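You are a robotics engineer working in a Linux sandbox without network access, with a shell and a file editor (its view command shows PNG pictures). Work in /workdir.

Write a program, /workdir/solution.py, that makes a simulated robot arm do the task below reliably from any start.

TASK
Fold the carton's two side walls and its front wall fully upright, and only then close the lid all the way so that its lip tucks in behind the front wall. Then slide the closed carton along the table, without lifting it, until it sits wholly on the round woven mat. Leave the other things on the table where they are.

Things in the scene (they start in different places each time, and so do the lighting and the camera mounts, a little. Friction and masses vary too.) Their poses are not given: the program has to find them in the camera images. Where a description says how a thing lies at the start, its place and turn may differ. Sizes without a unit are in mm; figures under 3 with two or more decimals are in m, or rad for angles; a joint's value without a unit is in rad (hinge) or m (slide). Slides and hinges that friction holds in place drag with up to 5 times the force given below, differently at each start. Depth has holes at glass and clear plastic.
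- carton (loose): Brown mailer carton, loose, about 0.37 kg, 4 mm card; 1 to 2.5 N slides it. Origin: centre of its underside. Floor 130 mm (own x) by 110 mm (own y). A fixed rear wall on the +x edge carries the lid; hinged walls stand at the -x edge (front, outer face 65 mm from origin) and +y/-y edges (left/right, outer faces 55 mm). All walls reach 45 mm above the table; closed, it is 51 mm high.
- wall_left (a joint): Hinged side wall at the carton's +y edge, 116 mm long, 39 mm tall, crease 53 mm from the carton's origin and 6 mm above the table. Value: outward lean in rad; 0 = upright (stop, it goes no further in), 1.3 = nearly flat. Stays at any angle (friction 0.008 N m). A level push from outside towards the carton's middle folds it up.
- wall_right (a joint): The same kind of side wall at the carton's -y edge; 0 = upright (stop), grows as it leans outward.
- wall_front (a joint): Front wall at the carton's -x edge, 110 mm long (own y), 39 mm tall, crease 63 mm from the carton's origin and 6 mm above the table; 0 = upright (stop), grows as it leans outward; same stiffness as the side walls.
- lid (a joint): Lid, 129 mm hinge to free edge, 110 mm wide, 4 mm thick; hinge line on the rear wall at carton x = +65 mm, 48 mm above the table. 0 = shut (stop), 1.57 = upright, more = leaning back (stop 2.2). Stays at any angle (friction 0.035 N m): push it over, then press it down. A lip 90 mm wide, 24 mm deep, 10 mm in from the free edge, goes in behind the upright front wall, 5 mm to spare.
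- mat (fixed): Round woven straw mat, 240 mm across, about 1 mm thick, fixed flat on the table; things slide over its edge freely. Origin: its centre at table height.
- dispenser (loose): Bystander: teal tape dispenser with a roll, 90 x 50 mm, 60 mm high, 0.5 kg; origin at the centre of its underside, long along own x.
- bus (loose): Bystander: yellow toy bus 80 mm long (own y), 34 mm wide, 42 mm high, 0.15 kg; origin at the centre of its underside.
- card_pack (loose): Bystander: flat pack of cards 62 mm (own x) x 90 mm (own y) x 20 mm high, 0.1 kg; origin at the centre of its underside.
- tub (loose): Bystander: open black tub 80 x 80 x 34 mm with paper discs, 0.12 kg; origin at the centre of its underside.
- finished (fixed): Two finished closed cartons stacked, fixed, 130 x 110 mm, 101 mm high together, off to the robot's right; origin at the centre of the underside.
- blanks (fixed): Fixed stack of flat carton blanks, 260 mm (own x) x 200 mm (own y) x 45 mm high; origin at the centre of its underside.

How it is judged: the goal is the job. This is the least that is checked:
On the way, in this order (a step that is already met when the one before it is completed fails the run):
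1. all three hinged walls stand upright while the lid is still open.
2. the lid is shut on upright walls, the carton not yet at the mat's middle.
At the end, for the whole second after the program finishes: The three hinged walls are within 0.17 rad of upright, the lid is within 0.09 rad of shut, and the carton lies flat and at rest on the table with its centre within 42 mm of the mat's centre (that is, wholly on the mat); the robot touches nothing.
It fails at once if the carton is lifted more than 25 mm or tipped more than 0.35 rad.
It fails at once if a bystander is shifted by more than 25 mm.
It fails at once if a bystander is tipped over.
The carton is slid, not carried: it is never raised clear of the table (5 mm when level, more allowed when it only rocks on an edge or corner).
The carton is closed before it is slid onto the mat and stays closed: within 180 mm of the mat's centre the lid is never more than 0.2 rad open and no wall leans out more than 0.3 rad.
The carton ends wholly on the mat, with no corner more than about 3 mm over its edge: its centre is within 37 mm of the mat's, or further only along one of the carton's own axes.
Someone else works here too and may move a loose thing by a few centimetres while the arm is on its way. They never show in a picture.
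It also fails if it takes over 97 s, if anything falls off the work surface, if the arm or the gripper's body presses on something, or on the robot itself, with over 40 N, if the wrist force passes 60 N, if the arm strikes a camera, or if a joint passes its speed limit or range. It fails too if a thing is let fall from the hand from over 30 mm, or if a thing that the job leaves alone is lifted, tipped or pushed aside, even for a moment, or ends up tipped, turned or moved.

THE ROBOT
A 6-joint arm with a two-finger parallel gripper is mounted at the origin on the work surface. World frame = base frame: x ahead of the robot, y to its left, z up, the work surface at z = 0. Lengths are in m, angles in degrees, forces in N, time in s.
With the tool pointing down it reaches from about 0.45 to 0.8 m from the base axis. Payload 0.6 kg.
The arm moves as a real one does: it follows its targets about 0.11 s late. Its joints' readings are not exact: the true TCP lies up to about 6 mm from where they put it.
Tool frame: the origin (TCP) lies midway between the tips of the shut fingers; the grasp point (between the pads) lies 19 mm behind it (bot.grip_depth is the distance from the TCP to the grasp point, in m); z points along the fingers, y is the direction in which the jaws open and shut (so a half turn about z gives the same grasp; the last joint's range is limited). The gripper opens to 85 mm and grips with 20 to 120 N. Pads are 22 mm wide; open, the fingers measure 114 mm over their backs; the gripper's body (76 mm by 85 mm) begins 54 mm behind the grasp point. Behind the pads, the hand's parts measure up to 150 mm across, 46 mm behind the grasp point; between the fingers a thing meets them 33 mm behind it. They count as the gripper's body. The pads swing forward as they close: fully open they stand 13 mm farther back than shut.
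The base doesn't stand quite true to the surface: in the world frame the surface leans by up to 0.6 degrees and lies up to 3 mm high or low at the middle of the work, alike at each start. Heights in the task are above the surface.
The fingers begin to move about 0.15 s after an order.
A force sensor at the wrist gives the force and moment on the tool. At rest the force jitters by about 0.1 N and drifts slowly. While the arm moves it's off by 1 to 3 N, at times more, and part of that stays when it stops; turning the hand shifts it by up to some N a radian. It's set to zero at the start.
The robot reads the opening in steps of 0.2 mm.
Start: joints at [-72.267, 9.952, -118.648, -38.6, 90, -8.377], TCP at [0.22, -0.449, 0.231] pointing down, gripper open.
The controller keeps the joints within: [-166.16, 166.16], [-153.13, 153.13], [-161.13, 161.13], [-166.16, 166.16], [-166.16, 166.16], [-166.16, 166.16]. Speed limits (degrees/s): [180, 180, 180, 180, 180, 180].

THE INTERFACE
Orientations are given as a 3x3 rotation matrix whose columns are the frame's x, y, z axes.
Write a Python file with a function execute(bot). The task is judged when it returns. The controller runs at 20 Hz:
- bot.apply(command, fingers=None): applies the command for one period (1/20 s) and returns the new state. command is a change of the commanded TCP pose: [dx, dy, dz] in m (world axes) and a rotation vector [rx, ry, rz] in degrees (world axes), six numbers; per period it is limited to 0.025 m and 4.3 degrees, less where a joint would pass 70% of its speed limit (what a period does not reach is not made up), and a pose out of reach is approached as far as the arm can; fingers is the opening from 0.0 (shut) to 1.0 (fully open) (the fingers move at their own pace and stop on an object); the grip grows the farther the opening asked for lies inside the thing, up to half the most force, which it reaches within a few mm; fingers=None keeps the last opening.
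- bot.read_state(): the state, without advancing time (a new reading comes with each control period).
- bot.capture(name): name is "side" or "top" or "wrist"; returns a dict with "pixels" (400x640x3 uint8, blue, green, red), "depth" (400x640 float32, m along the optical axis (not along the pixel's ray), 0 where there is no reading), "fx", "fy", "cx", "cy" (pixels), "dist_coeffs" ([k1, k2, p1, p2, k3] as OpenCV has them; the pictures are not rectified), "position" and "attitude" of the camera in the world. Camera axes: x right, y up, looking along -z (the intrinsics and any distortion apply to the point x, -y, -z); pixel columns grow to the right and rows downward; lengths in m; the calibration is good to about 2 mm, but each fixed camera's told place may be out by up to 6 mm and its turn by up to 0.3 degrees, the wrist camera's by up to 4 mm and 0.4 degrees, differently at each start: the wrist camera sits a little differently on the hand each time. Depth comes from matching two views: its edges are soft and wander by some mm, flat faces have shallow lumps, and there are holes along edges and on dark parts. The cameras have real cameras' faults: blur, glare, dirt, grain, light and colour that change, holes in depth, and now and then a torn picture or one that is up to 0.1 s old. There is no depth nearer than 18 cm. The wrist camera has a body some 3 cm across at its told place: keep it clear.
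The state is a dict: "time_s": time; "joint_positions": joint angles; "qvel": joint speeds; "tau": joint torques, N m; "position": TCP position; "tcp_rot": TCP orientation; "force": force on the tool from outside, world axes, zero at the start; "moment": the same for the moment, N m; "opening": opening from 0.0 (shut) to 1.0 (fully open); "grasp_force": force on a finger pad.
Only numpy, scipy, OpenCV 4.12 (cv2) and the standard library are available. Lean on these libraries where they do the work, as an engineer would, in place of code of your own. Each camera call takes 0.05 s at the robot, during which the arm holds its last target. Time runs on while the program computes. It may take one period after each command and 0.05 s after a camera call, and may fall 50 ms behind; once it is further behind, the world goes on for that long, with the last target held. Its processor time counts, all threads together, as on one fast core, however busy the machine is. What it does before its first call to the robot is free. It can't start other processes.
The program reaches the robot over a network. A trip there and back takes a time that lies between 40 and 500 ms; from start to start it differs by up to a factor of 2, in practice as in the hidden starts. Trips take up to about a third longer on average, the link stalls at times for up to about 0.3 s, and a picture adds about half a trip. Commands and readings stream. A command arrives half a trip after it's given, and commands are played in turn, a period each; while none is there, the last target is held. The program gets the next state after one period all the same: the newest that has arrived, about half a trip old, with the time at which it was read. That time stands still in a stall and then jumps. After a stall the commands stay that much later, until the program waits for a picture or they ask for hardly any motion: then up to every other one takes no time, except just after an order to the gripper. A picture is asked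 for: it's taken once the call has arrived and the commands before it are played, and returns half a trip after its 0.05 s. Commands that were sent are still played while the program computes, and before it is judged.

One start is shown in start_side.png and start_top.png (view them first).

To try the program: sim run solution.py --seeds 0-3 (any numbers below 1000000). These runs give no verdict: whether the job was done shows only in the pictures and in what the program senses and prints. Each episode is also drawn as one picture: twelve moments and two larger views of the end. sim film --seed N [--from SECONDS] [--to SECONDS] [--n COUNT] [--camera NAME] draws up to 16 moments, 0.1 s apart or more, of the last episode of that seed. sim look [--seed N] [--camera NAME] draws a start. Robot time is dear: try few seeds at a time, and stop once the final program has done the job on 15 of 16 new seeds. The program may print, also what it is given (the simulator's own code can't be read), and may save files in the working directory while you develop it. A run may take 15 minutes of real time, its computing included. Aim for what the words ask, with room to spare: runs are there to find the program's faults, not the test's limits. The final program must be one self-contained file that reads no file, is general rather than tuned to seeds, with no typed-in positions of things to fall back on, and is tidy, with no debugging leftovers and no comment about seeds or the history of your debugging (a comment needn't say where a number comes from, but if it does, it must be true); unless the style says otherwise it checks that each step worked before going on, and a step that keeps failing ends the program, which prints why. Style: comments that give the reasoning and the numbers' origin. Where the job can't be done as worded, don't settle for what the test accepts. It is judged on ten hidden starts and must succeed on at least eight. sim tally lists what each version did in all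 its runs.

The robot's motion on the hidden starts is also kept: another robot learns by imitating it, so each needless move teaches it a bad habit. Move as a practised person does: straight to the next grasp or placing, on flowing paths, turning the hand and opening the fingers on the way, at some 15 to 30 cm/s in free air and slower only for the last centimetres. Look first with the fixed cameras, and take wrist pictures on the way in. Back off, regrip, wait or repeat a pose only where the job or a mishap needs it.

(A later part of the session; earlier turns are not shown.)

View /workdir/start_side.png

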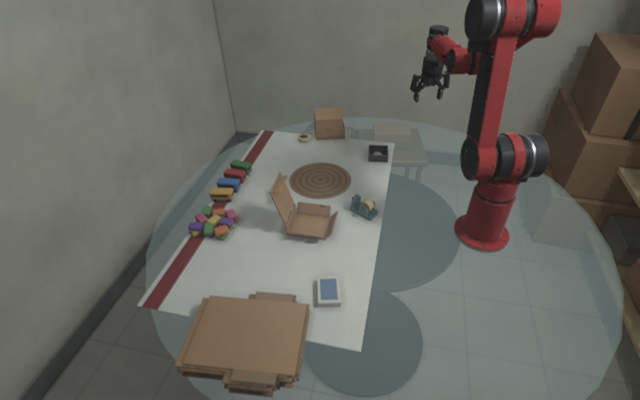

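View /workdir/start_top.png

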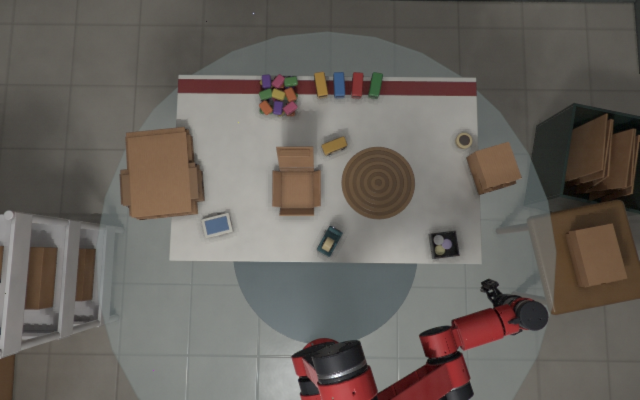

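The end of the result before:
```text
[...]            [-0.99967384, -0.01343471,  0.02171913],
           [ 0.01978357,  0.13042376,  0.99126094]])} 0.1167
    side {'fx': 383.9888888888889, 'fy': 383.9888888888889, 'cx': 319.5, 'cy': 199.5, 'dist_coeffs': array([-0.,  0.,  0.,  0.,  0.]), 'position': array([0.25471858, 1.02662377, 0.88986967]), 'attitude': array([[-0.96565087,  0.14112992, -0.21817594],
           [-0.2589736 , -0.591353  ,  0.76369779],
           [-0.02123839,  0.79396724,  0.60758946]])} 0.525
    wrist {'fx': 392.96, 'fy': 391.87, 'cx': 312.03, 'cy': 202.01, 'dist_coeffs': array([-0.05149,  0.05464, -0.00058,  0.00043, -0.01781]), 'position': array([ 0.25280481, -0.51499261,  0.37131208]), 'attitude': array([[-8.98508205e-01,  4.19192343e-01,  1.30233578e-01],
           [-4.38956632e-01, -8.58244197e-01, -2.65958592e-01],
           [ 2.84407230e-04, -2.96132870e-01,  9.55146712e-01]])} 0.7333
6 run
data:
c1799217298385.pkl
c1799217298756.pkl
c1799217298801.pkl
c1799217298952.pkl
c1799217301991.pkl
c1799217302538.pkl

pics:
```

```bash
cd /workdir; cat > viz.py <<'E'
import pickle,glob,numpy as np,cv2
def cloud(c):
    h,w=c['depth'].shape
    u,v=np.meshgrid(np.arange(w),np.arange(h))
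    K=np.array([[c['fx'],0,c['cx']],[0,c['fy'],c['cy']],[0,0,1]])
    n=cv2.undistortPoints(np.stack([u,v],-1).reshape(-1,1,2).astype(np.float32),K,c['dist_coeffs']).reshape(h,w,2)
    d=c['depth']
    p=np.stack([n[...,0]*d,-n[...,1]*d,-d],-1)
    return p@c['attitude'].T+c['position']
if __name__=='__main__':
  rows=[]
  for f in sorted(glob.glob('data/c*.pkl')):
    d=pickle.load(open(f,'rb'))
    r=[]
    for n,sl in (('top',np.s_[90:270,190:470]),('side',np.s_[130:310,180:460])):
        c=d[n];P=cloud(c)
        z=cv2.applyColorMap(np.clip((P[...,2]+.02)/.2*255,0,255).astype(np.uint8),cv2.COLORMAP_TURBO);z[c['depth']==0]=0
        r+=[cv2.resize(x[sl],None,fx=1.7,fy=1.7,interpolation=cv2.INTER_CUBIC) for x in (c['pixels'],z)]
    rows.append(np.hstack(r))
  cv2.imwrite('a.png',np.vstack(rows))
E
python3 viz.py
```

View /workdir/a.png

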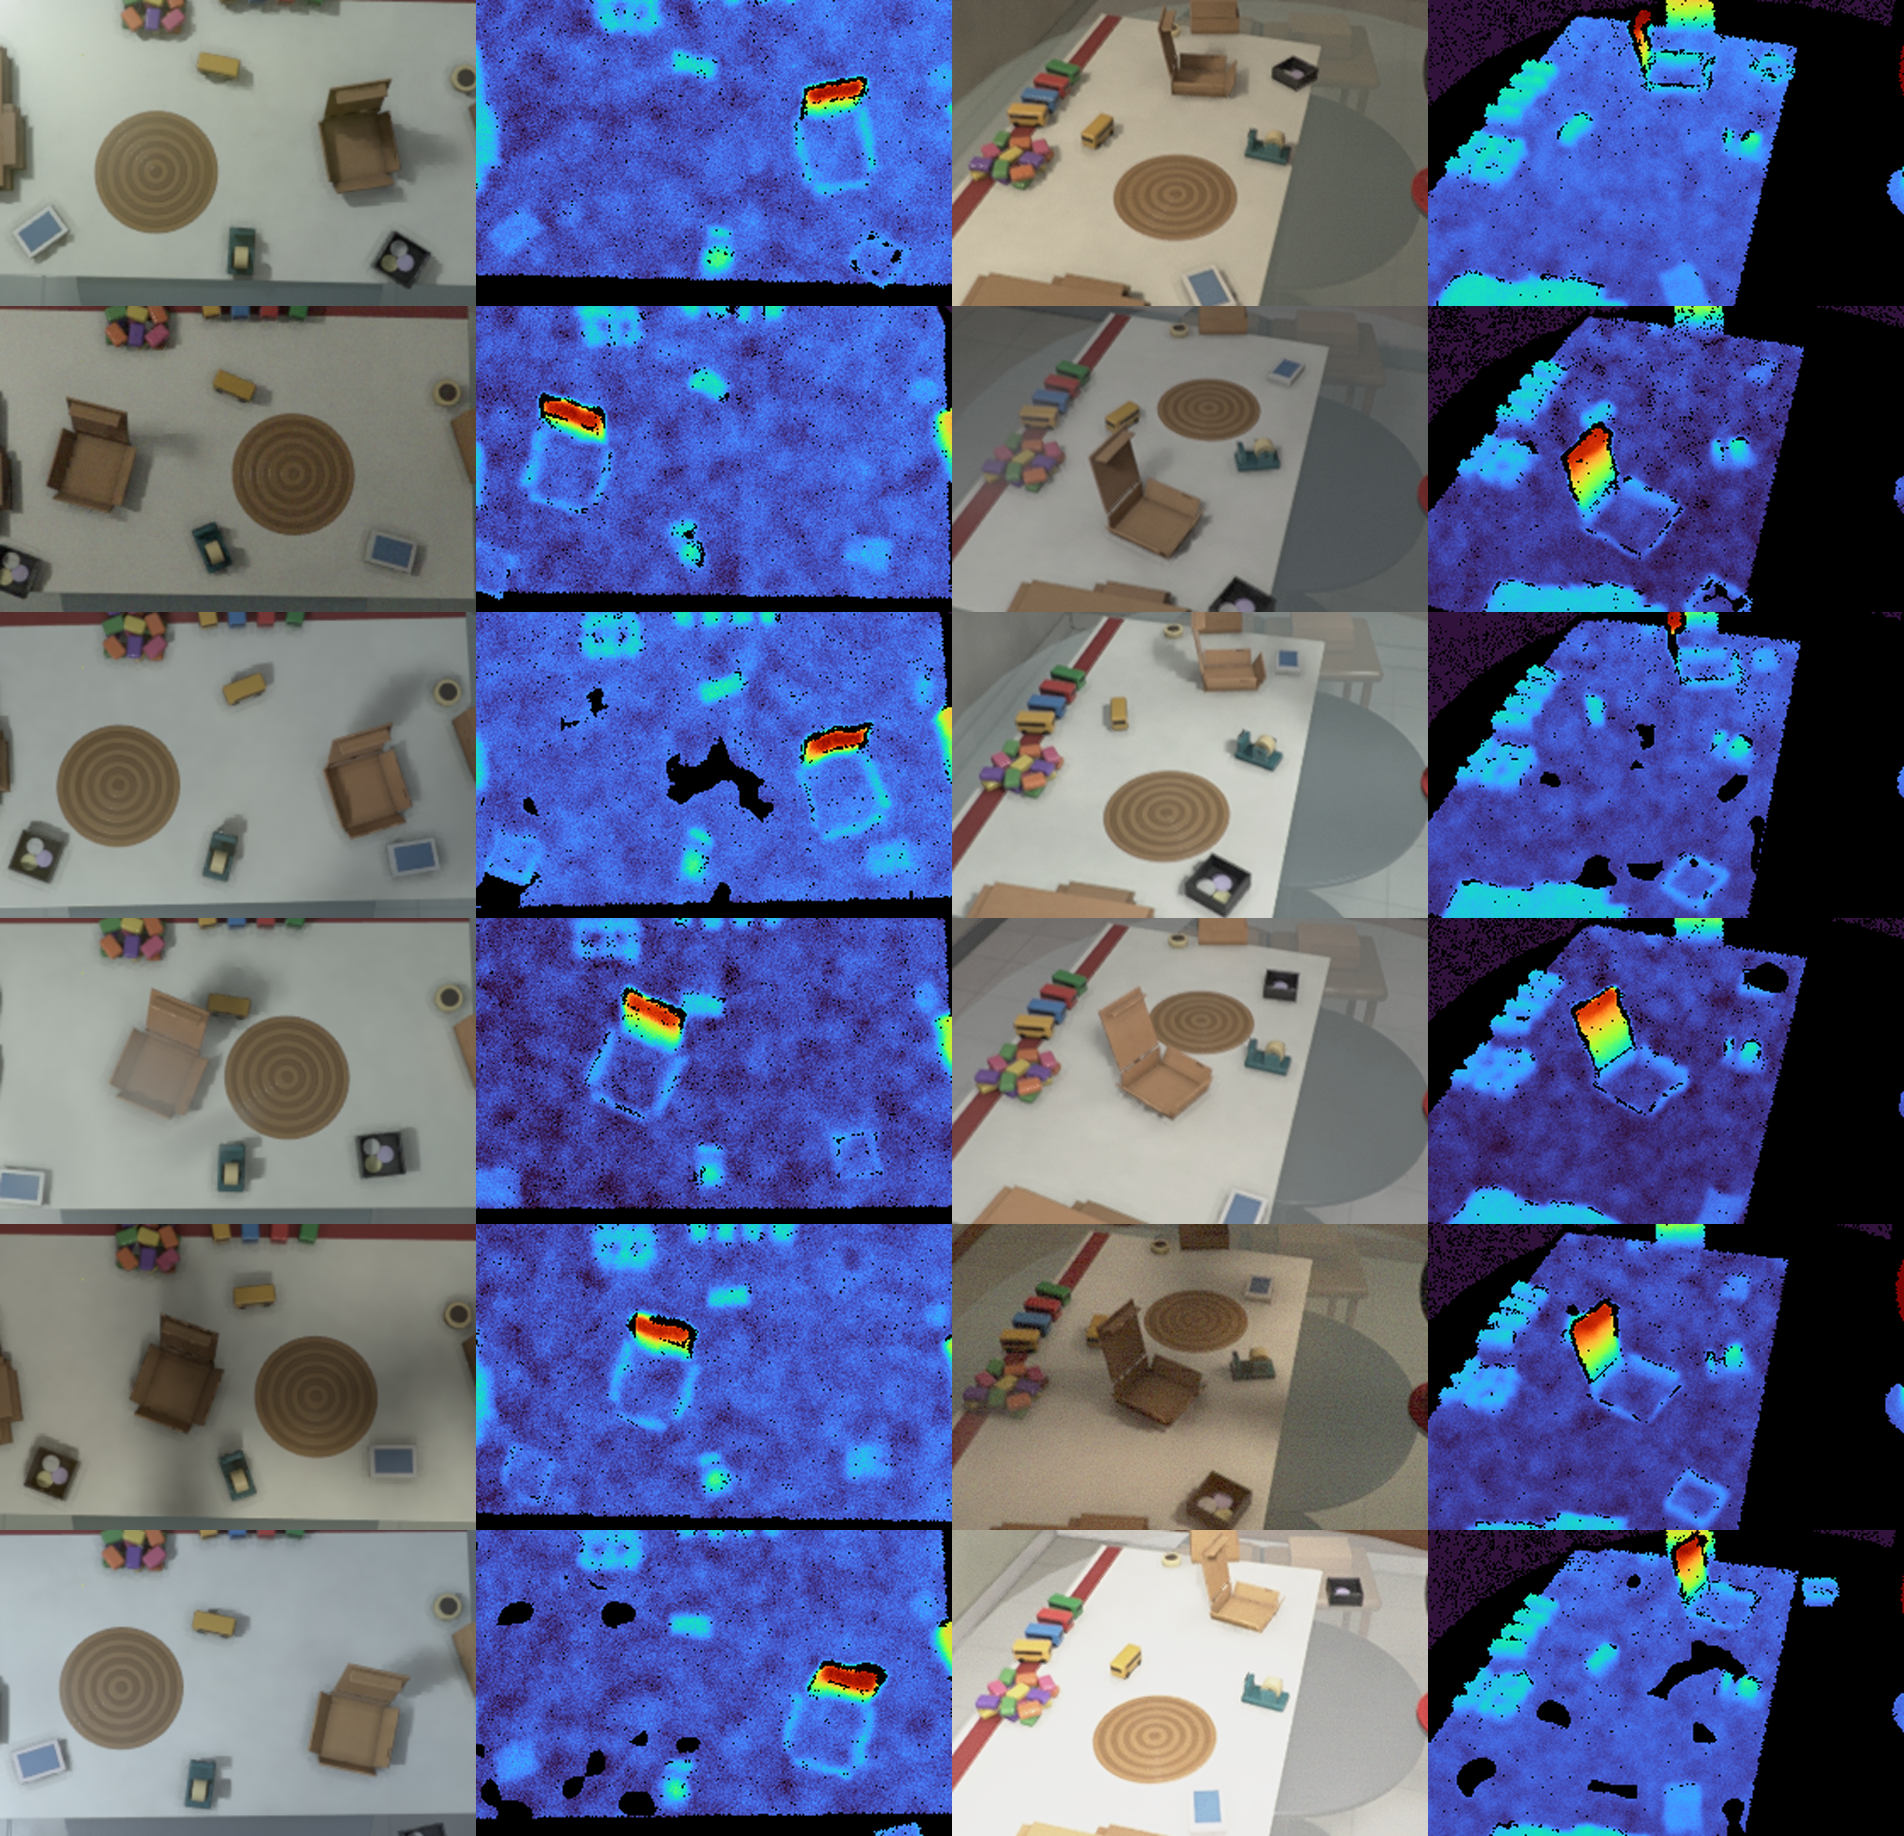

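```bash
cd /workdir; cat > lib0.py <<'E'
import numpy as np, cv2
from scipy.optimize import least_squares
from scipy.spatial.transform import Rotation as Rot
from scipy.interpolate import CubicSpline, PchipInterpolator
from viz import cloud
def rz(a):
    c,s=np.cos(a),np.sin(a);return np.array([[c,-s,0],[s,c,0],[0,0,1.]])
def panels(q):
    l,r,f,d=q[4:8]
    X,Y,Z=np.eye(3)
    out=[(np.array([0,0,.002]),X,Y,.065,.055),(np.array([.063,0,.0245]),Y,Z,.055,.0205)]
    for o,n,t,h,a in(((0,.053,.006),Y,X,.058,l),((0,-.053,.006),-Y,X,.058,r),((-.063,0,.006),-X,Y,.055,f)):
        u=n*np.sin(a)+Z*np.cos(a); out.append((o+u*.0195,t,u,h,.0195))
    u=-X*np.cos(d)+Z*np.sin(d); w=-X*np.sin(d)-Z*np.cos(d); h=np.array([.065,0,.048])
    out+=[(h+u*.0645,Y,u,.055,.0645),(h+u*.119+w*.014,Y,w,.045,.012)]
    return out
def dist(q,P):
    L=(P-q[:3])@rz(q[3]);D=[]
    for c,a,b,ha,hb in panels(q):
        e=np.abs((L-c)@np.array([a,b,np.cross(a,b)]).T)-[ha,hb,.002]
        D.append(np.linalg.norm(np.maximum(e,0),axis=1)+np.minimum(e.max(1),0))
    return np.min(D,0)
def rough(cs):
    P=np.vstack([cloud(c)[c['depth']>0] for c in cs])
    P=P[(P[:,0]>.36)&(P[:,0]<.85)&(abs(P[:,1])<.45)&(P[:,2]<.2)&(P[:,2]>.012)]
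    m=np.median(P[P[:,2]>.125],0)
    L=P[(np.linalg.norm(P[:,:2]-m[:2],axis=1)<.085)&(P[:,2]>.07)]
    w,v=np.linalg.eigh(np.cov(L.T));n=v[:,0]*np.sign(v[0,0]);yaw=np.arctan2(n[1],n[0]);lean=-np.arcsin(n[2])
    c=L.mean(0);o=c-rz(yaw)@[.065+(c[2]-.048)*np.tan(lean),0,c[2]]
    q=np.r_[o,yaw,.6,.6,.6,np.pi/2+lean]
    Q=P[dist(q,P)<.02][::3]
    r=least_squares(lambda q:np.r_[dist(q,Q),q[2]*10],q,loss='cauchy',f_scale=.004,x_scale=[.01]*3+[.1]+[.3]*4,max_nfev=20)
    return r.x
def down(h): return rz(h)@np.diag([1.,-1,-1])
class Arm:
    def __init__(s,bot):
        s.b=bot;s.s=bot.read_state();s.p=s.s['position'].copy();R=s.s['tcp_rot'];s.h=np.arctan2(R[1,0],R[0,0]);s.log=[]
    def step(s,p,h,f=None):
        s.s=s.b.apply(np.r_[p-s.p,0,0,np.degrees(h-s.h)],f);s.p=np.array(p);s.h=h;s.log.append((s.p,h,s.s))
    def go(s,p,h=None,f=None,v=.2):
        h=s.h if h is None else h
        p0,h0=s.p,s.h;n=int(max(np.linalg.norm(p-p0)/v*1.5,abs(h-h0)*1.3,.3)*20)
        for i in range(1,n+1):
            t=i/n;t=t*t*(3-2*t);s.step(p0+(p-p0)*t,h0+(h-h0)*t,f)
    def wait(s,n):
        for i in range(n):s.step(s.p,s.h)
E
cat > t0.py <<'E'
from lib0 import *
import pickle,glob
np.set_printoptions(precision=3,suppress=True)
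for f in sorted(glob.glob('data/c*.pkl')):
    d=pickle.load(open(f,'rb'));print(rough([d['top']]),rough([d['top'],d['side']]))
E
python3 t0.py
cat > e1b.py <<'E'
import pickle,time
np.set_printoptions(precision=4,suppress=True)
def execute(bot):
    d={n:bot.capture(n) for n in('top','side')}
    q=rough([d['top'],d['side']]);print(q);d['q']=q
    a=Arm(bot);W=lambda *p:q[:3]*[1,1,0]+rz(q[3])@p
    a.go(W(-.05,.0,.22),q[3]-np.pi/2,0.)
    d['w0']=bot.capture('wrist');a.wait(8);d['w1']=bot.capture('wrist');d['s1']=bot.read_state()
    print(a.p,d['s1']['position'],d['s1']['tcp_rot'],d['s1']['joint_positions'])
    a.go(W(-.04,.05,.15));a.wait(4);d['w2']=bot.capture('wrist');d['s2']=bot.read_state()
    d['top2']=bot.capture('top');d['side2']=bot.capture('side')
    a.go(W(-.04,.08,.11),f=.7);a.wait(14);d['w3']=bot.capture('wrist');d['s3']=bot.read_state()
    d['log']=a.log
    pickle.dump(d,open('/workdir/data/e%d.pkl'%(time.time()*1000),'wb'))
E
mk(){ (sed -n '1,9p' viz.py | sed 's/^import pickle.*/import numpy as np,cv2/'; grep -v 'from viz' lib0.py; cat $1) > $2; }; mk e1b.py e1.py; sim run e1.py --seeds 0-3
```

```text
[ 0.585 -0.251  0.013  0.181  1.083  0.441  1.291  1.694] [ 0.585 -0.241  0.014  0.193  0.825  0.949  1.362  1.708]
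[ 0.565  0.235  0.    -0.248  0.869  0.753  0.612  1.72 ] [ 0.57   0.238 -0.004 -0.256  0.566  0.705  0.7    1.73 ]
[ 0.524 -0.266  0.014  0.242  1.628  0.849  1.149  1.673] [ 0.525 -0.268  0.014  0.253  1.567  0.983  1.248  1.672]
[ 0.585  0.109 -0.007 -0.424  0.583  0.732  0.594  1.856] [ 0.58   0.108 -0.008 -0.422  0.638  0.708  0.398  1.917]
[ 0.568  0.096  0.    -0.255  0.703  0.655  0.672  1.715] [ 0.571  0.096 -0.006 -0.314  0.491  0.624  0.614  1.746]
[ 0.477 -0.255  0.008 -0.234  1.193  0.953  0.817  1.733] [ 0.48  -0.256  0.008 -0.243  1.2    0.894  0.932  1.737]
seed 0: ran (11.05 s, 0.17 s of it while the program computed)
  peaks (forces smoothed over 0.04 s; joint_speed as a share of its limit): {'wrist_N': 1.6, 'joint_speed': 0.24}
  printed:
    [ 0.5805  0.1081 -0.0081 -0.422   0.6379  0.7084  0.3981  1.9168]
    [0.5348 0.1285 0.22  ] [0.5352 0.1274 0.221 ] [[-0.4096 -0.9123 -0.0001]
     [-0.9123  0.4096 -0.    ]
     [ 0.      0.0001 -1.    ]] [   5.8301   18.0925 -109.9993  -38.0877   89.9994  119.9596]
seed 1: ran (8.42 s, 0.17 s of it while the program computed)
  peaks (forces smoothed over 0.04 s; joint_speed as a share of its limit): {'wrist_N': 1.63, 'joint_speed': 0.21}
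  printed:
    [ 0.525  -0.2677  0.0145  0.2527  1.5673  0.9831  1.2477  1.672 ]
    [ 0.4765 -0.2802  0.22  ] [ 0.4769 -0.2813  0.2211] [[ 0.25   -0.9682 -0.    ]
     [-0.9682 -0.25    0.    ]
     [-0.      0.     -1.    ]] [ -38.0492   18.569  -109.2805  -37.849    89.9997   37.4205]
seed 2: ran (11.35 s, 0.16 s of it while the program computed)
  peaks (forces smoothed over 0.04 s; joint_speed as a share of its limit): {'wrist_N': 1.62, 'joint_speed': 0.23}; upsets: ['carton was moved 19 mm at 7.8 s']
  printed:
    [ 0.5705  0.2381 -0.0045 -0.2556  0.5657  0.7046  0.6997  1.7305]
    [0.5221 0.2507 0.22  ] [0.5225 0.2496 0.221 ] [[-0.2528 -0.9675 -0.0001]
     [-0.9675  0.2528 -0.    ]
     [ 0.0001  0.0001 -1.    ]] [  18.3524   22.0013 -104.006   -36.0012   89.9991  122.9459]
seed 3: ran (7.98 s, 0.17 s of it while the program computed)
  peaks (forces smoothed over 0.04 s; joint_speed as a share of its limit): {'wrist_N': 1.72, 'joint_speed': 0.19}; upsets: ['carton was moved 25 mm at 2.3 s']
  printed:
    [ 0.5846 -0.2415  0.014   0.1926  0.825   0.9489  1.362   1.7082]
    [ 0.5355 -0.2511  0.22  ] [ 0.5359 -0.2522  0.221 ] [[ 0.1913 -0.9815 -0.0001]
     [-0.9815 -0.1913  0.    ]
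     [-0.      0.     -1.    ]] [ -32.2237   23.7882 -101.1545  -34.9393   89.9997   46.6944]
seed 0 drawn, picture: /workdir/pics/film_10_0.png
seed 1 drawn, picture: /workdir/pics/film_10_1.png
seed 2 drawn, picture: /workdir/pics/film_10_2.png
seed 3 drawn, picture: /workdir/pics/film_10_3.png
4 run
```

```bash
cd /workdir; cat > v2.py <<'E'
from viz import *
rows=[]
for f in sorted(glob.glob('data/e*.pkl'))[:4]:
    d=pickle.load(open(f,'rb'));r=[]
    for n in('w1','w2','w3'):
        r.append(d[n]['pixels'])
    c=d['w2'];P=cloud(c)
    z=cv2.applyColorMap(np.clip((P[...,2]+.02)/.1*255,0,255).astype(np.uint8),cv2.COLORMAP_TURBO);z[c['depth']==0]=0
    r[2:2]=[z]
    rows.append(np.hstack(r))
    print(d['q'],d['w0']['position'],d['w1']['position'])
    for n in ('top','side','w1','w2','w3'):
        c=d[n];P=cloud(c)[c['depth']>0];P=P[(np.hypot(*(P[:,:2]-d['q'][:2]).T)<.2)&(abs(P[:,2])<.025)]
        for i in range(4):
            A=np.c_[P[:,:2]-d['q'][:2],np.ones(len(P))];k=np.linalg.lstsq(A,P[:,2],rcond=None)[0];e=P[:,2]-A@k;P=P[abs(e)<2*e.std()]
        print(n,np.round(k*1000,1),e.std()*1000)
cv2.imwrite('a.png',cv2.resize(np.vstack(rows),None,fx=.78,fy=.78,interpolation=cv2.INTER_AREA))
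E
python3 v2.py
```

View /workdir/a.png

View /workdir/pics/film_10_2.png

```text
[ 0.52495558 -0.26770942  0.01448788  0.25272224  1.56728625  0.98311883
  1.24768857  1.6719794 ] [ 0.49436696 -0.35399829  0.36245725] [ 0.49623236 -0.35295104  0.36250812]
top [-3.6 -6.9  4.7] 4.7148447495396
side [-16.1 -22.6   2. ] 3.990920458223234
w1 [-0.1  3.9 -0.6] 1.4649488281467535
w2 [  9.  -15.    0.7] 2.1556517909398933
w3 [ 10.2 -17.6   0.8] 1.107212974837348
[ 0.58461851 -0.24149683  0.01404014  0.19256619  0.82501459  0.94894511
  1.36199213  1.70820428] [ 0.54924768 -0.32579531  0.36233394] [ 0.55087119 -0.32487281  0.36252731]
top [  7.4 -18.3   3.9] 4.650854839559973
side [ -3.1 -27.4   7.2] 2.9752929126690475
w1 [-0.8  6.6 -0.4] 1.0753043321663691
w2 [ 0.7  9.  -0.2] 1.4151488211264172
w3 [ 18.4 -10.4   2.1] 1.2298657721125388
[ 0.58045575  0.10805855 -0.00806545 -0.42202293  0.63787418  0.70839995
  0.39807375  1.91678653] [0.50510468 0.05831316 0.36242187] [0.50559444 0.05941328 0.36246661]
top [-1.2 -7.3 -6.7] 4.736718561000778
side [  1.4  -5.2 -10.5] 2.8247354382611034
w1 [ 7.5 -0.7 -2.2] 1.5156414470267292
w2 [  1.6 -21.4  -1.5] 1.7240322131279768
w3 [  1.4 -29.7  -1. ] 1.2559636420854352
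[ 0.57049124  0.23808765 -0.00447181 -0.25558717  0.56570437  0.704632
  0.69970266  1.73048055] [0.50421424 0.17667362 0.36241246] [0.50455896 0.17763314 0.36254205]
top [ 6.5 -7.8 -1.9] 4.812337430894889
side [ 12.6  -5.4 -10. ] 3.131828121317664
w1 [-6.2 -1.1 -6.9] 1.3660590748076635
w2 [ -3.8 -20.7  -5.7] 1.4607719575108509
w3 [ -6.  -26.5  -5.3] 1.2202272798780596
```

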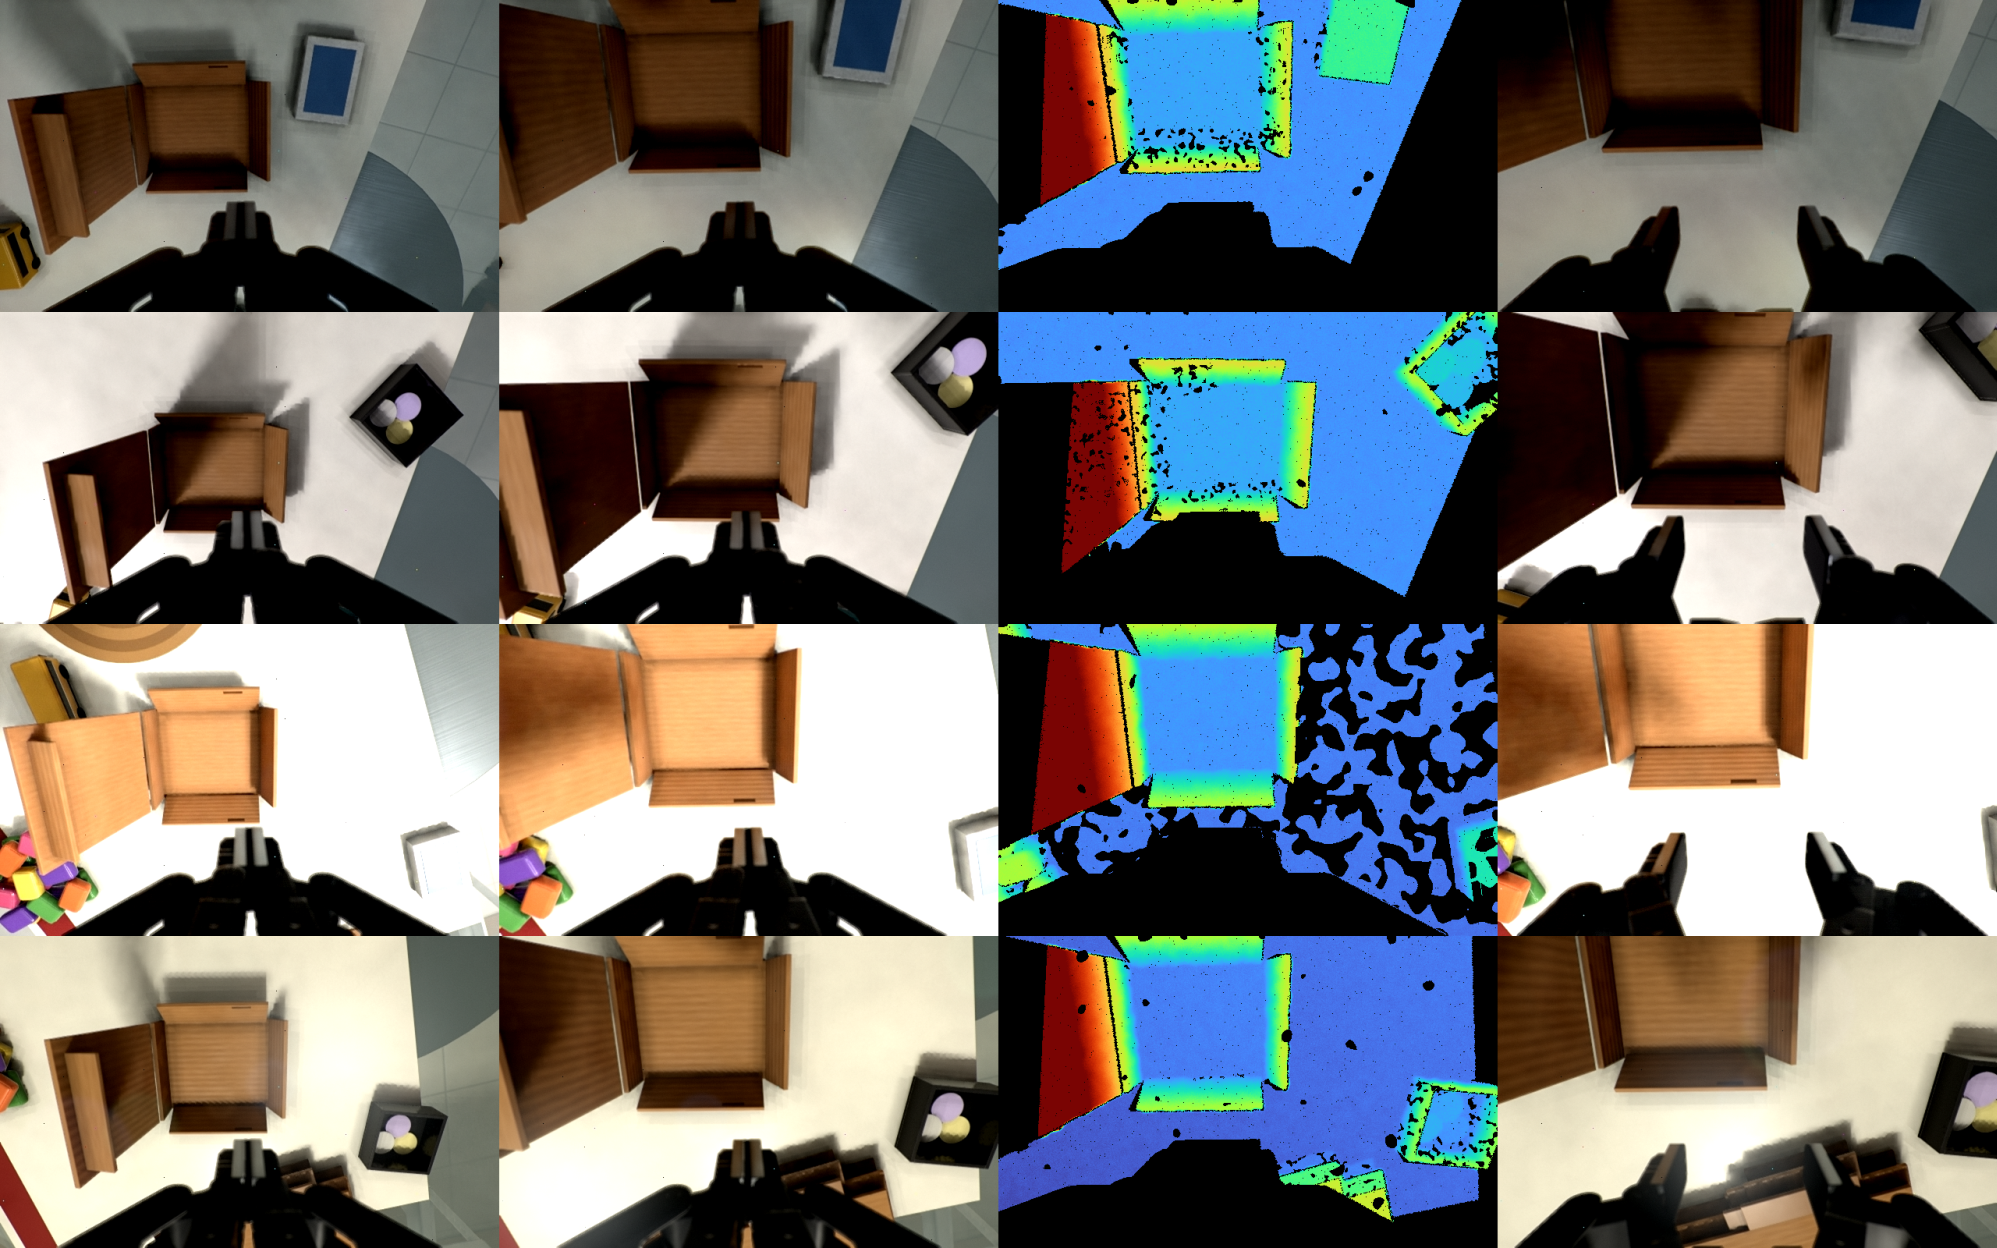

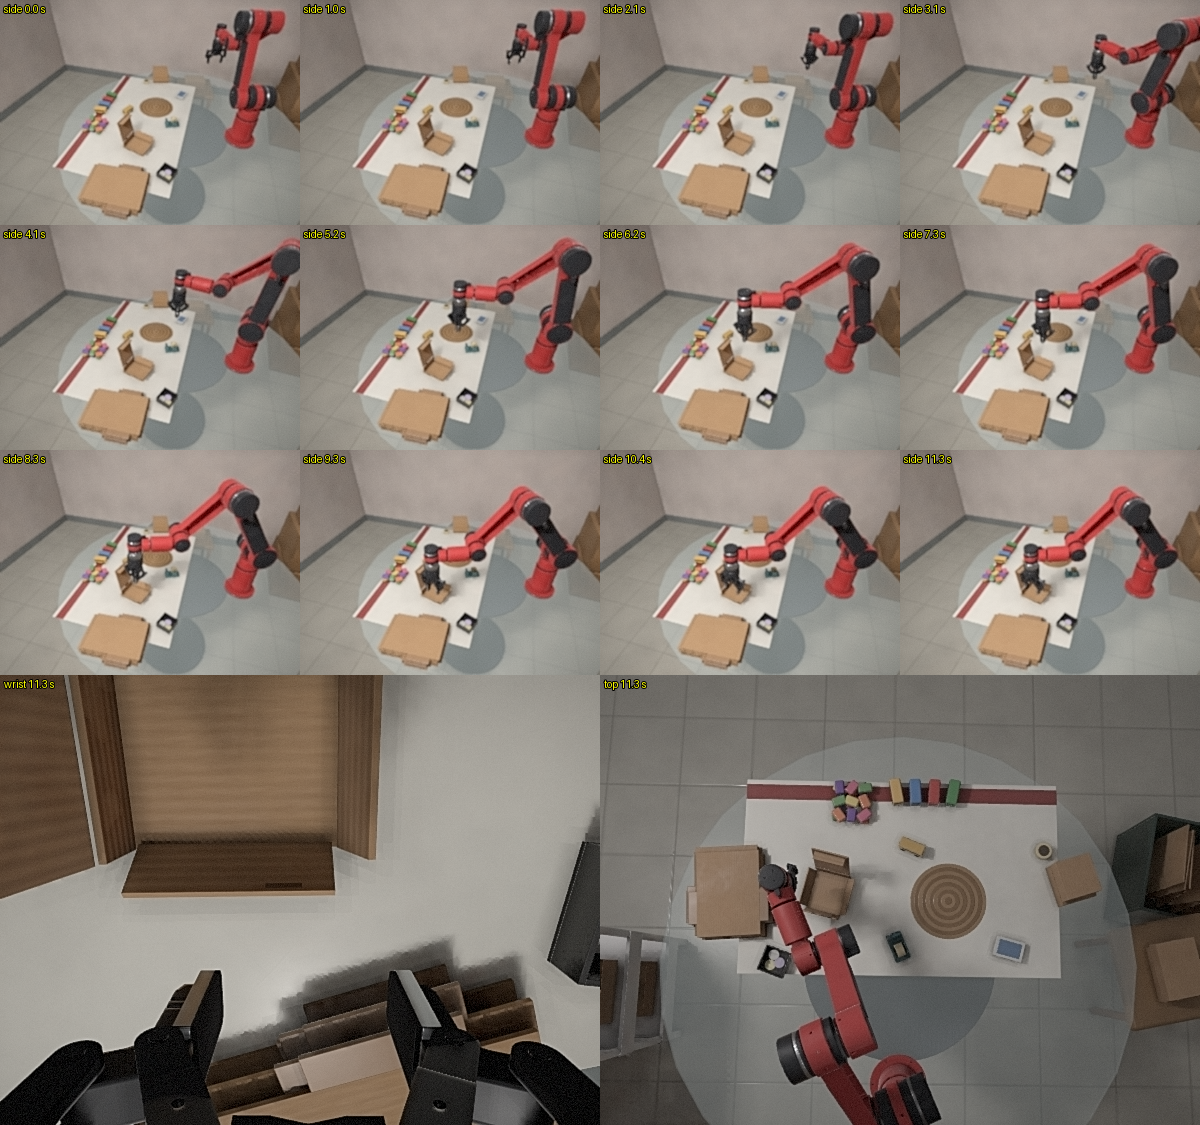

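```bash
cd /workdir; cat > t1.py <<'E'
from lib0 import *
import pickle,glob,time
np.set_printoptions(precision=3,suppress=True,linewidth=150)
def proj(c,P):
    L=(P-c['position'])@c['attitude']*[1,-1,-1]
    K=np.array([[c['fx'],0,c['cx']],[0,c['fy'],c['cy']],[0,0,1]])
    return cv2.projectPoints(L,np.zeros(3),np.zeros(3),K,c['dist_coeffs'])[0][:,0]
def draw(c,q):
    im=cv2.resize(c['pixels'],None,fx=1.5,fy=1.5)
    for o,a,b,ha,hb in panels(q):
      for s in(-.002,.002):
        n=np.cross(a,b)
        P=np.array([o+a*ha*i+b*hb*j+n*s for i,j in((1,1),(1,-1),(-1,-1),(-1,1))])@rz(q[3]).T+q[:3]
        cv2.polylines(im,[((proj(c,P)+.5)*1.5*16-8).astype(np.int32)],True,(0,255,0),1,cv2.LINE_AA,4)
    return im[:480,:700]
rows=[]
for f,tu in zip(sorted(glob.glob('data/e*.pkl')),(0,2.3,0,7.8)):
    d=pickle.load(open(f,'rb'));r=[];q0=d['q'];print(q0)
    if tu:
        for p,h,s in d['log']:
            if abs(s['time_s']-tu)<.4:print(s['time_s'],s['position'],np.linalg.norm(s['position']-q0[:3]*[1,1,0]))
    for n in('w0','w1','w2'):
        c=d[n];P=cloud(c)[::4,::4][c['depth'][::4,::4]>0]
        P=P[(P[:,2]>.01)&(dist(q0,P)<.035)]
        q=q0.copy();q[2]=0;q[4:7]=.6
        for fs in(.01,.002):
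            q=least_squares(lambda q:np.r_[dist(q,P),q[2]*10],q,loss='cauchy',f_scale=fs,x_scale=[.01]*3+[.1]+[.3]*4,max_nfev=20).x
        print(n,q);r.append(draw(c,q))
    rows.append(np.hstack(r))
cv2.imwrite('a.png',np.vstack(rows))
E
python3 t1.py
```

View /workdir/a.png

```text
[ 0.525 -0.268  0.014  0.253  1.567  0.983  1.248  1.672]
w0 [ 0.532 -0.267  0.001  0.271  0.322  0.703  0.622  1.739]
w1 [ 0.532 -0.267  0.002  0.272  0.326  0.573  0.506  1.739]
w2 [ 0.53  -0.271  0.01   0.271  0.529  0.84   0.768  1.721]
[ 0.585 -0.241  0.014  0.193  0.825  0.949  1.362  1.708]
1.9 [ 0.345 -0.37   0.227] 0.35448421242380274
1.95 [ 0.354 -0.365  0.227] 0.3467723613329045
2.0 [ 0.362 -0.36   0.227] 0.33913277188255003
2.0417 [ 0.37  -0.356  0.227] 0.332799254029221
2.0917 [ 0.378 -0.35   0.227] 0.325244217015652
2.1417 [ 0.387 -0.345  0.226] 0.3178287021495646
2.2 [ 0.397 -0.338  0.226] 0.3094204763591433
2.25 [ 0.405 -0.333  0.226] 0.3024449686373321
2.3 [ 0.414 -0.328  0.225] 0.2956975823112519
2.3333 [ 0.419 -0.324  0.225] 0.291329162274669
2.4 [ 0.43  -0.317  0.225] 0.28297292832672055
2.4333 [ 0.436 -0.314  0.224] 0.2789932721569206
2.5 [ 0.446 -0.307  0.224] 0.27145237669117267
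2.55 [ 0.454 -0.303  0.224] 0.2661838956024191
2.5917 [ 0.46  -0.299  0.223] 0.2620535155032736
2.65 [ 0.469 -0.293  0.223] 0.25668156916077345
w0 [ 0.563 -0.215  0.003  0.191  1.501  0.413  0.479  1.812]
w1 [     0.563     -0.216      0.003      0.186 350980.79       0.387      0.476      1.809]
w2 [ 0.564 -0.213  0.009  0.185  0.366  0.66   0.569  1.768]
[ 0.58   0.108 -0.008 -0.422  0.638  0.708  0.398  1.917]
w0 [ 0.57   0.112  0.    -0.405  0.685  0.673  0.269  1.982]
w1 [ 0.571  0.114  0.    -0.403  0.613  0.606  0.277  1.98 ]
w2 [ 0.572  0.112  0.001 -0.403  0.681  0.594  0.371  2.001]
[ 0.57   0.238 -0.004 -0.256  0.566  0.705  0.7    1.73 ]
7.425 [0.522 0.25  0.221] 0.22645176790274243
7.475 [0.523 0.25  0.221] 0.22633898084777365
7.5167 [0.523 0.25  0.22 ] 0.2257191744015231
7.5583 [0.524 0.252 0.219] 0.22411861617475345
7.6167 [0.526 0.255 0.214] 0.21941779499662173
7.675 [0.528 0.26  0.206] 0.21179338583146196
7.725 [0.53  0.264 0.198] 0.2041244885740443
7.775 [0.532 0.269 0.19 ] 0.19664006492582614
7.825 [0.535 0.275 0.182] 0.18920667995609394
7.8667 [0.537 0.279 0.175] 0.18292834191811846
7.9167 [0.539 0.284 0.167] 0.17574844487998803
7.975 [0.541 0.289 0.158] 0.16878709196262714
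8.0167 [0.542 0.292 0.153] 0.16512316190153695
8.0667 [0.542 0.294 0.15 ] 0.1624021292921627
w0 [ 0.552  0.244 -0.004 -0.242  0.626  0.613  0.36   1.783]
w1 [ 0.556  0.243 -0.005 -0.238  0.635  0.605  0.473  1.755]
w2 [ 0.57   0.236 -0.003 -0.242  0.621  0.548  0.395  1.772]
```

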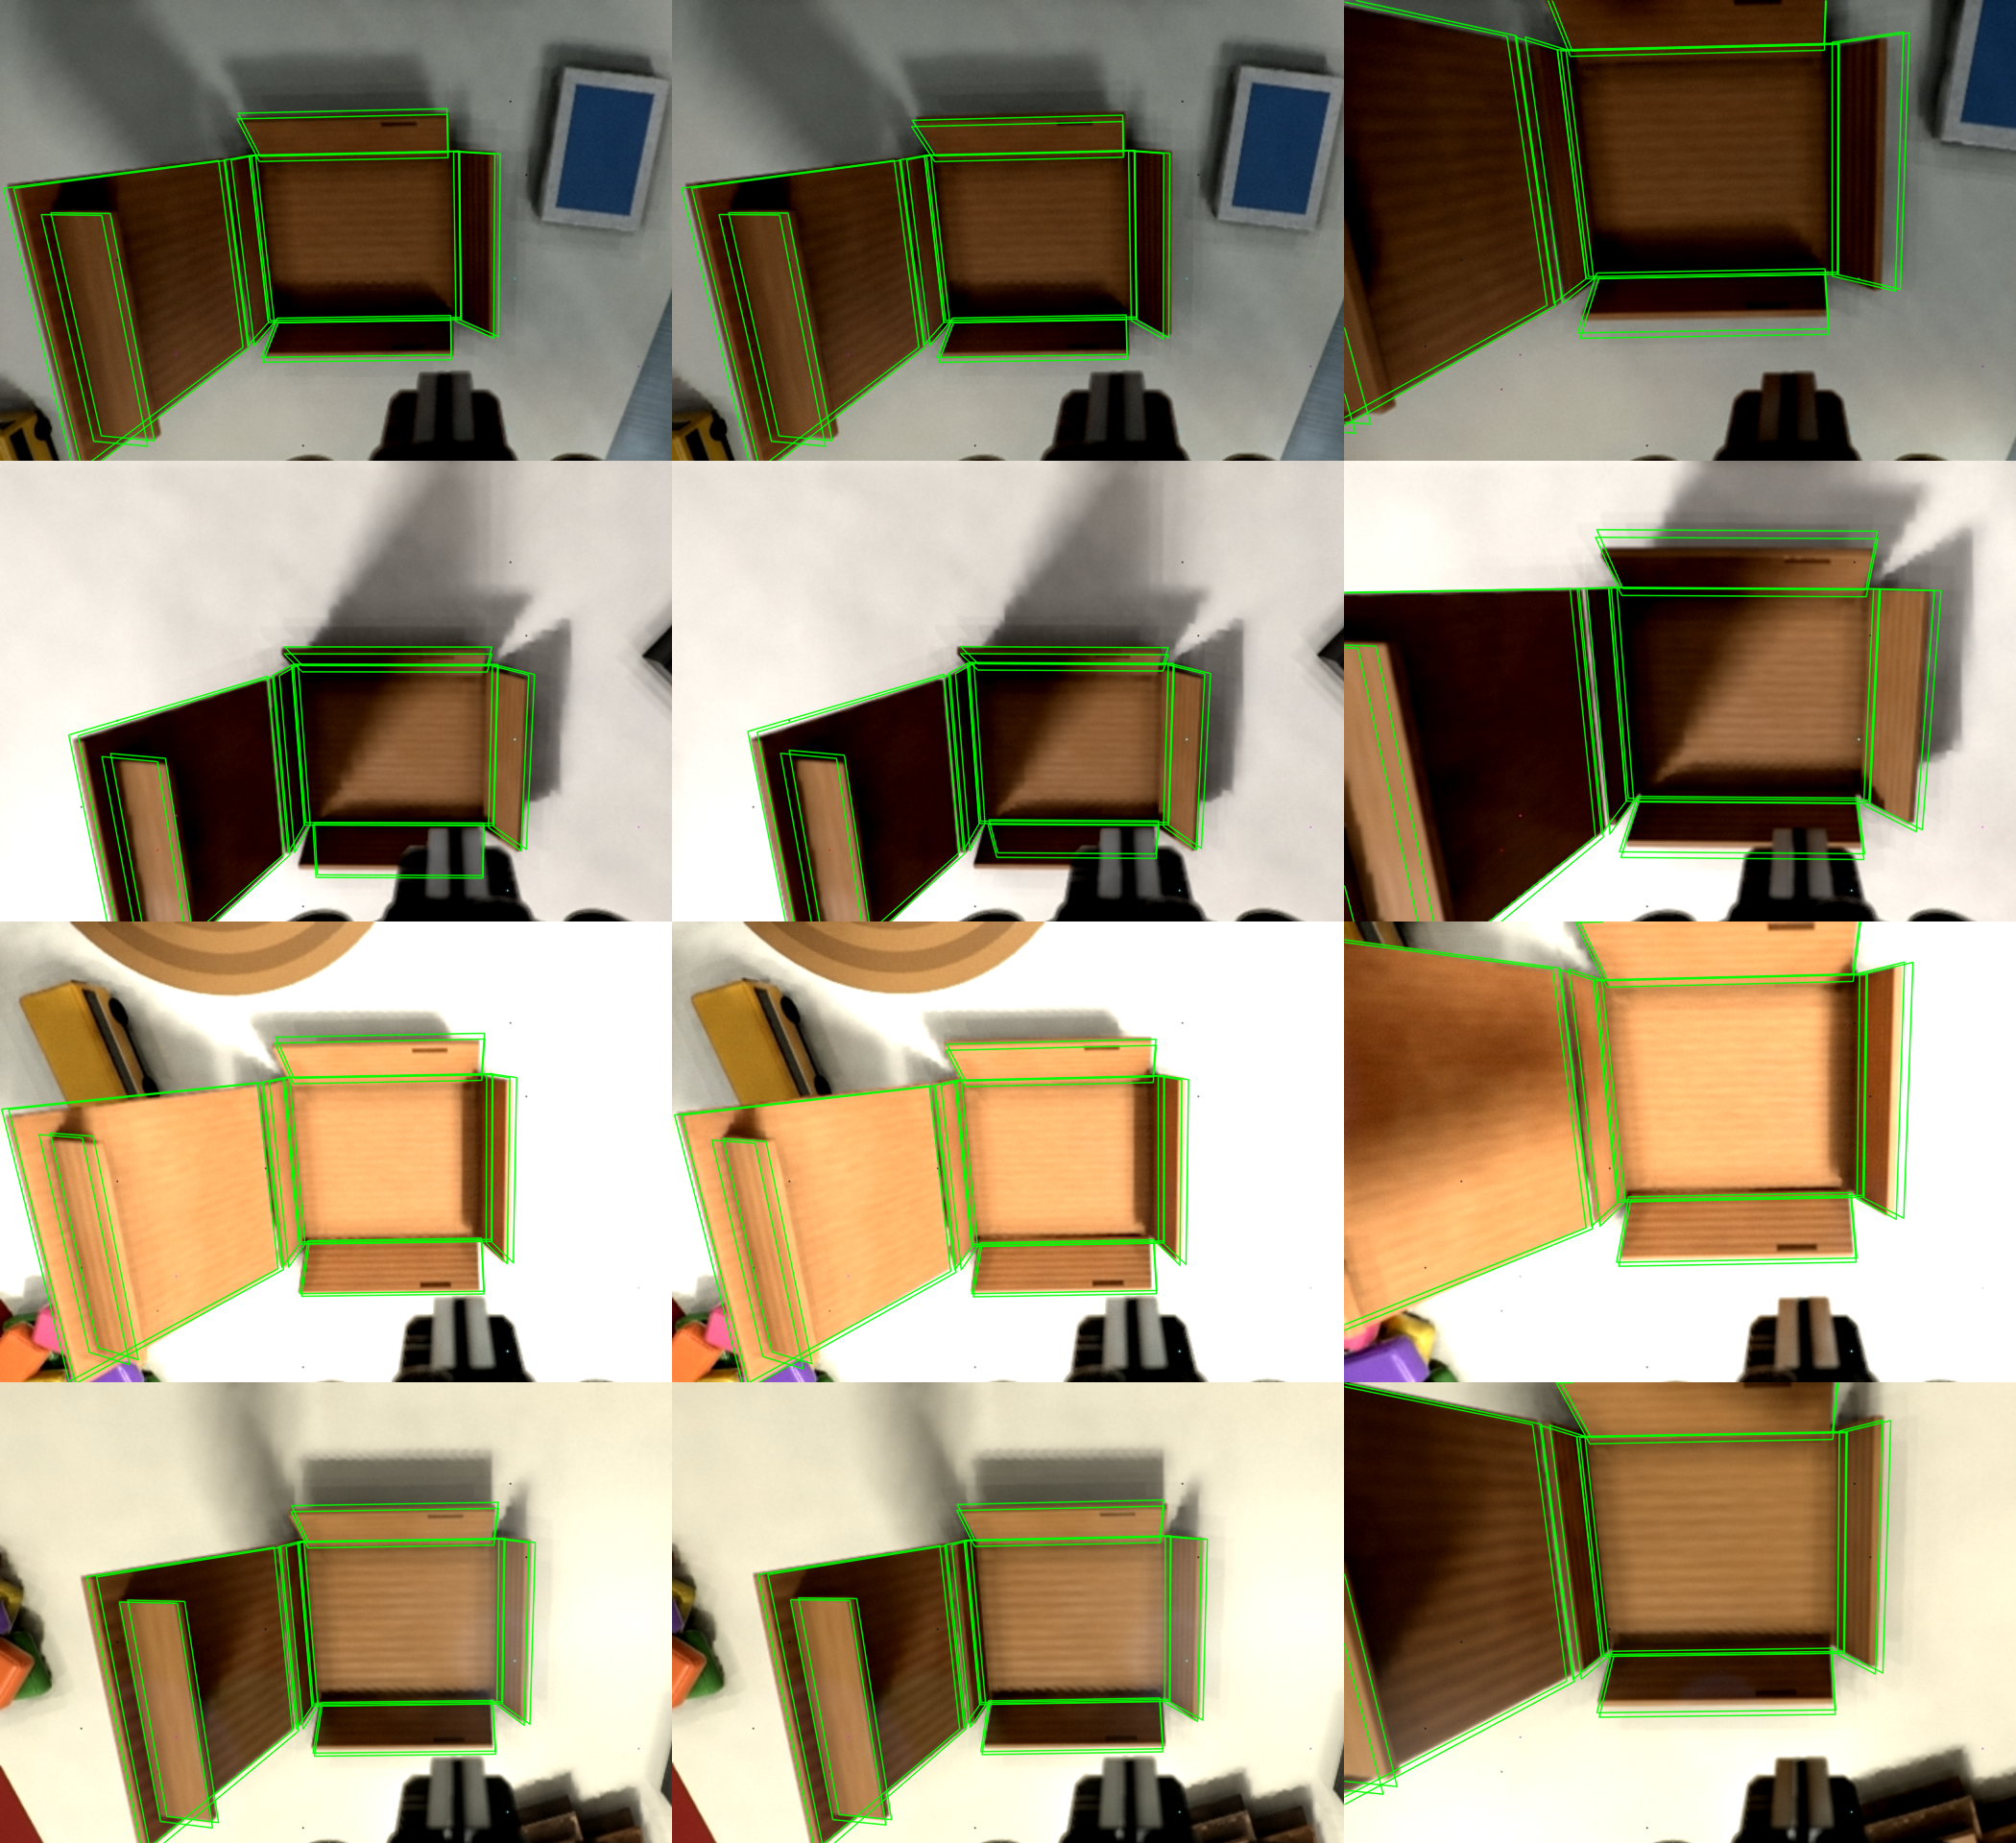

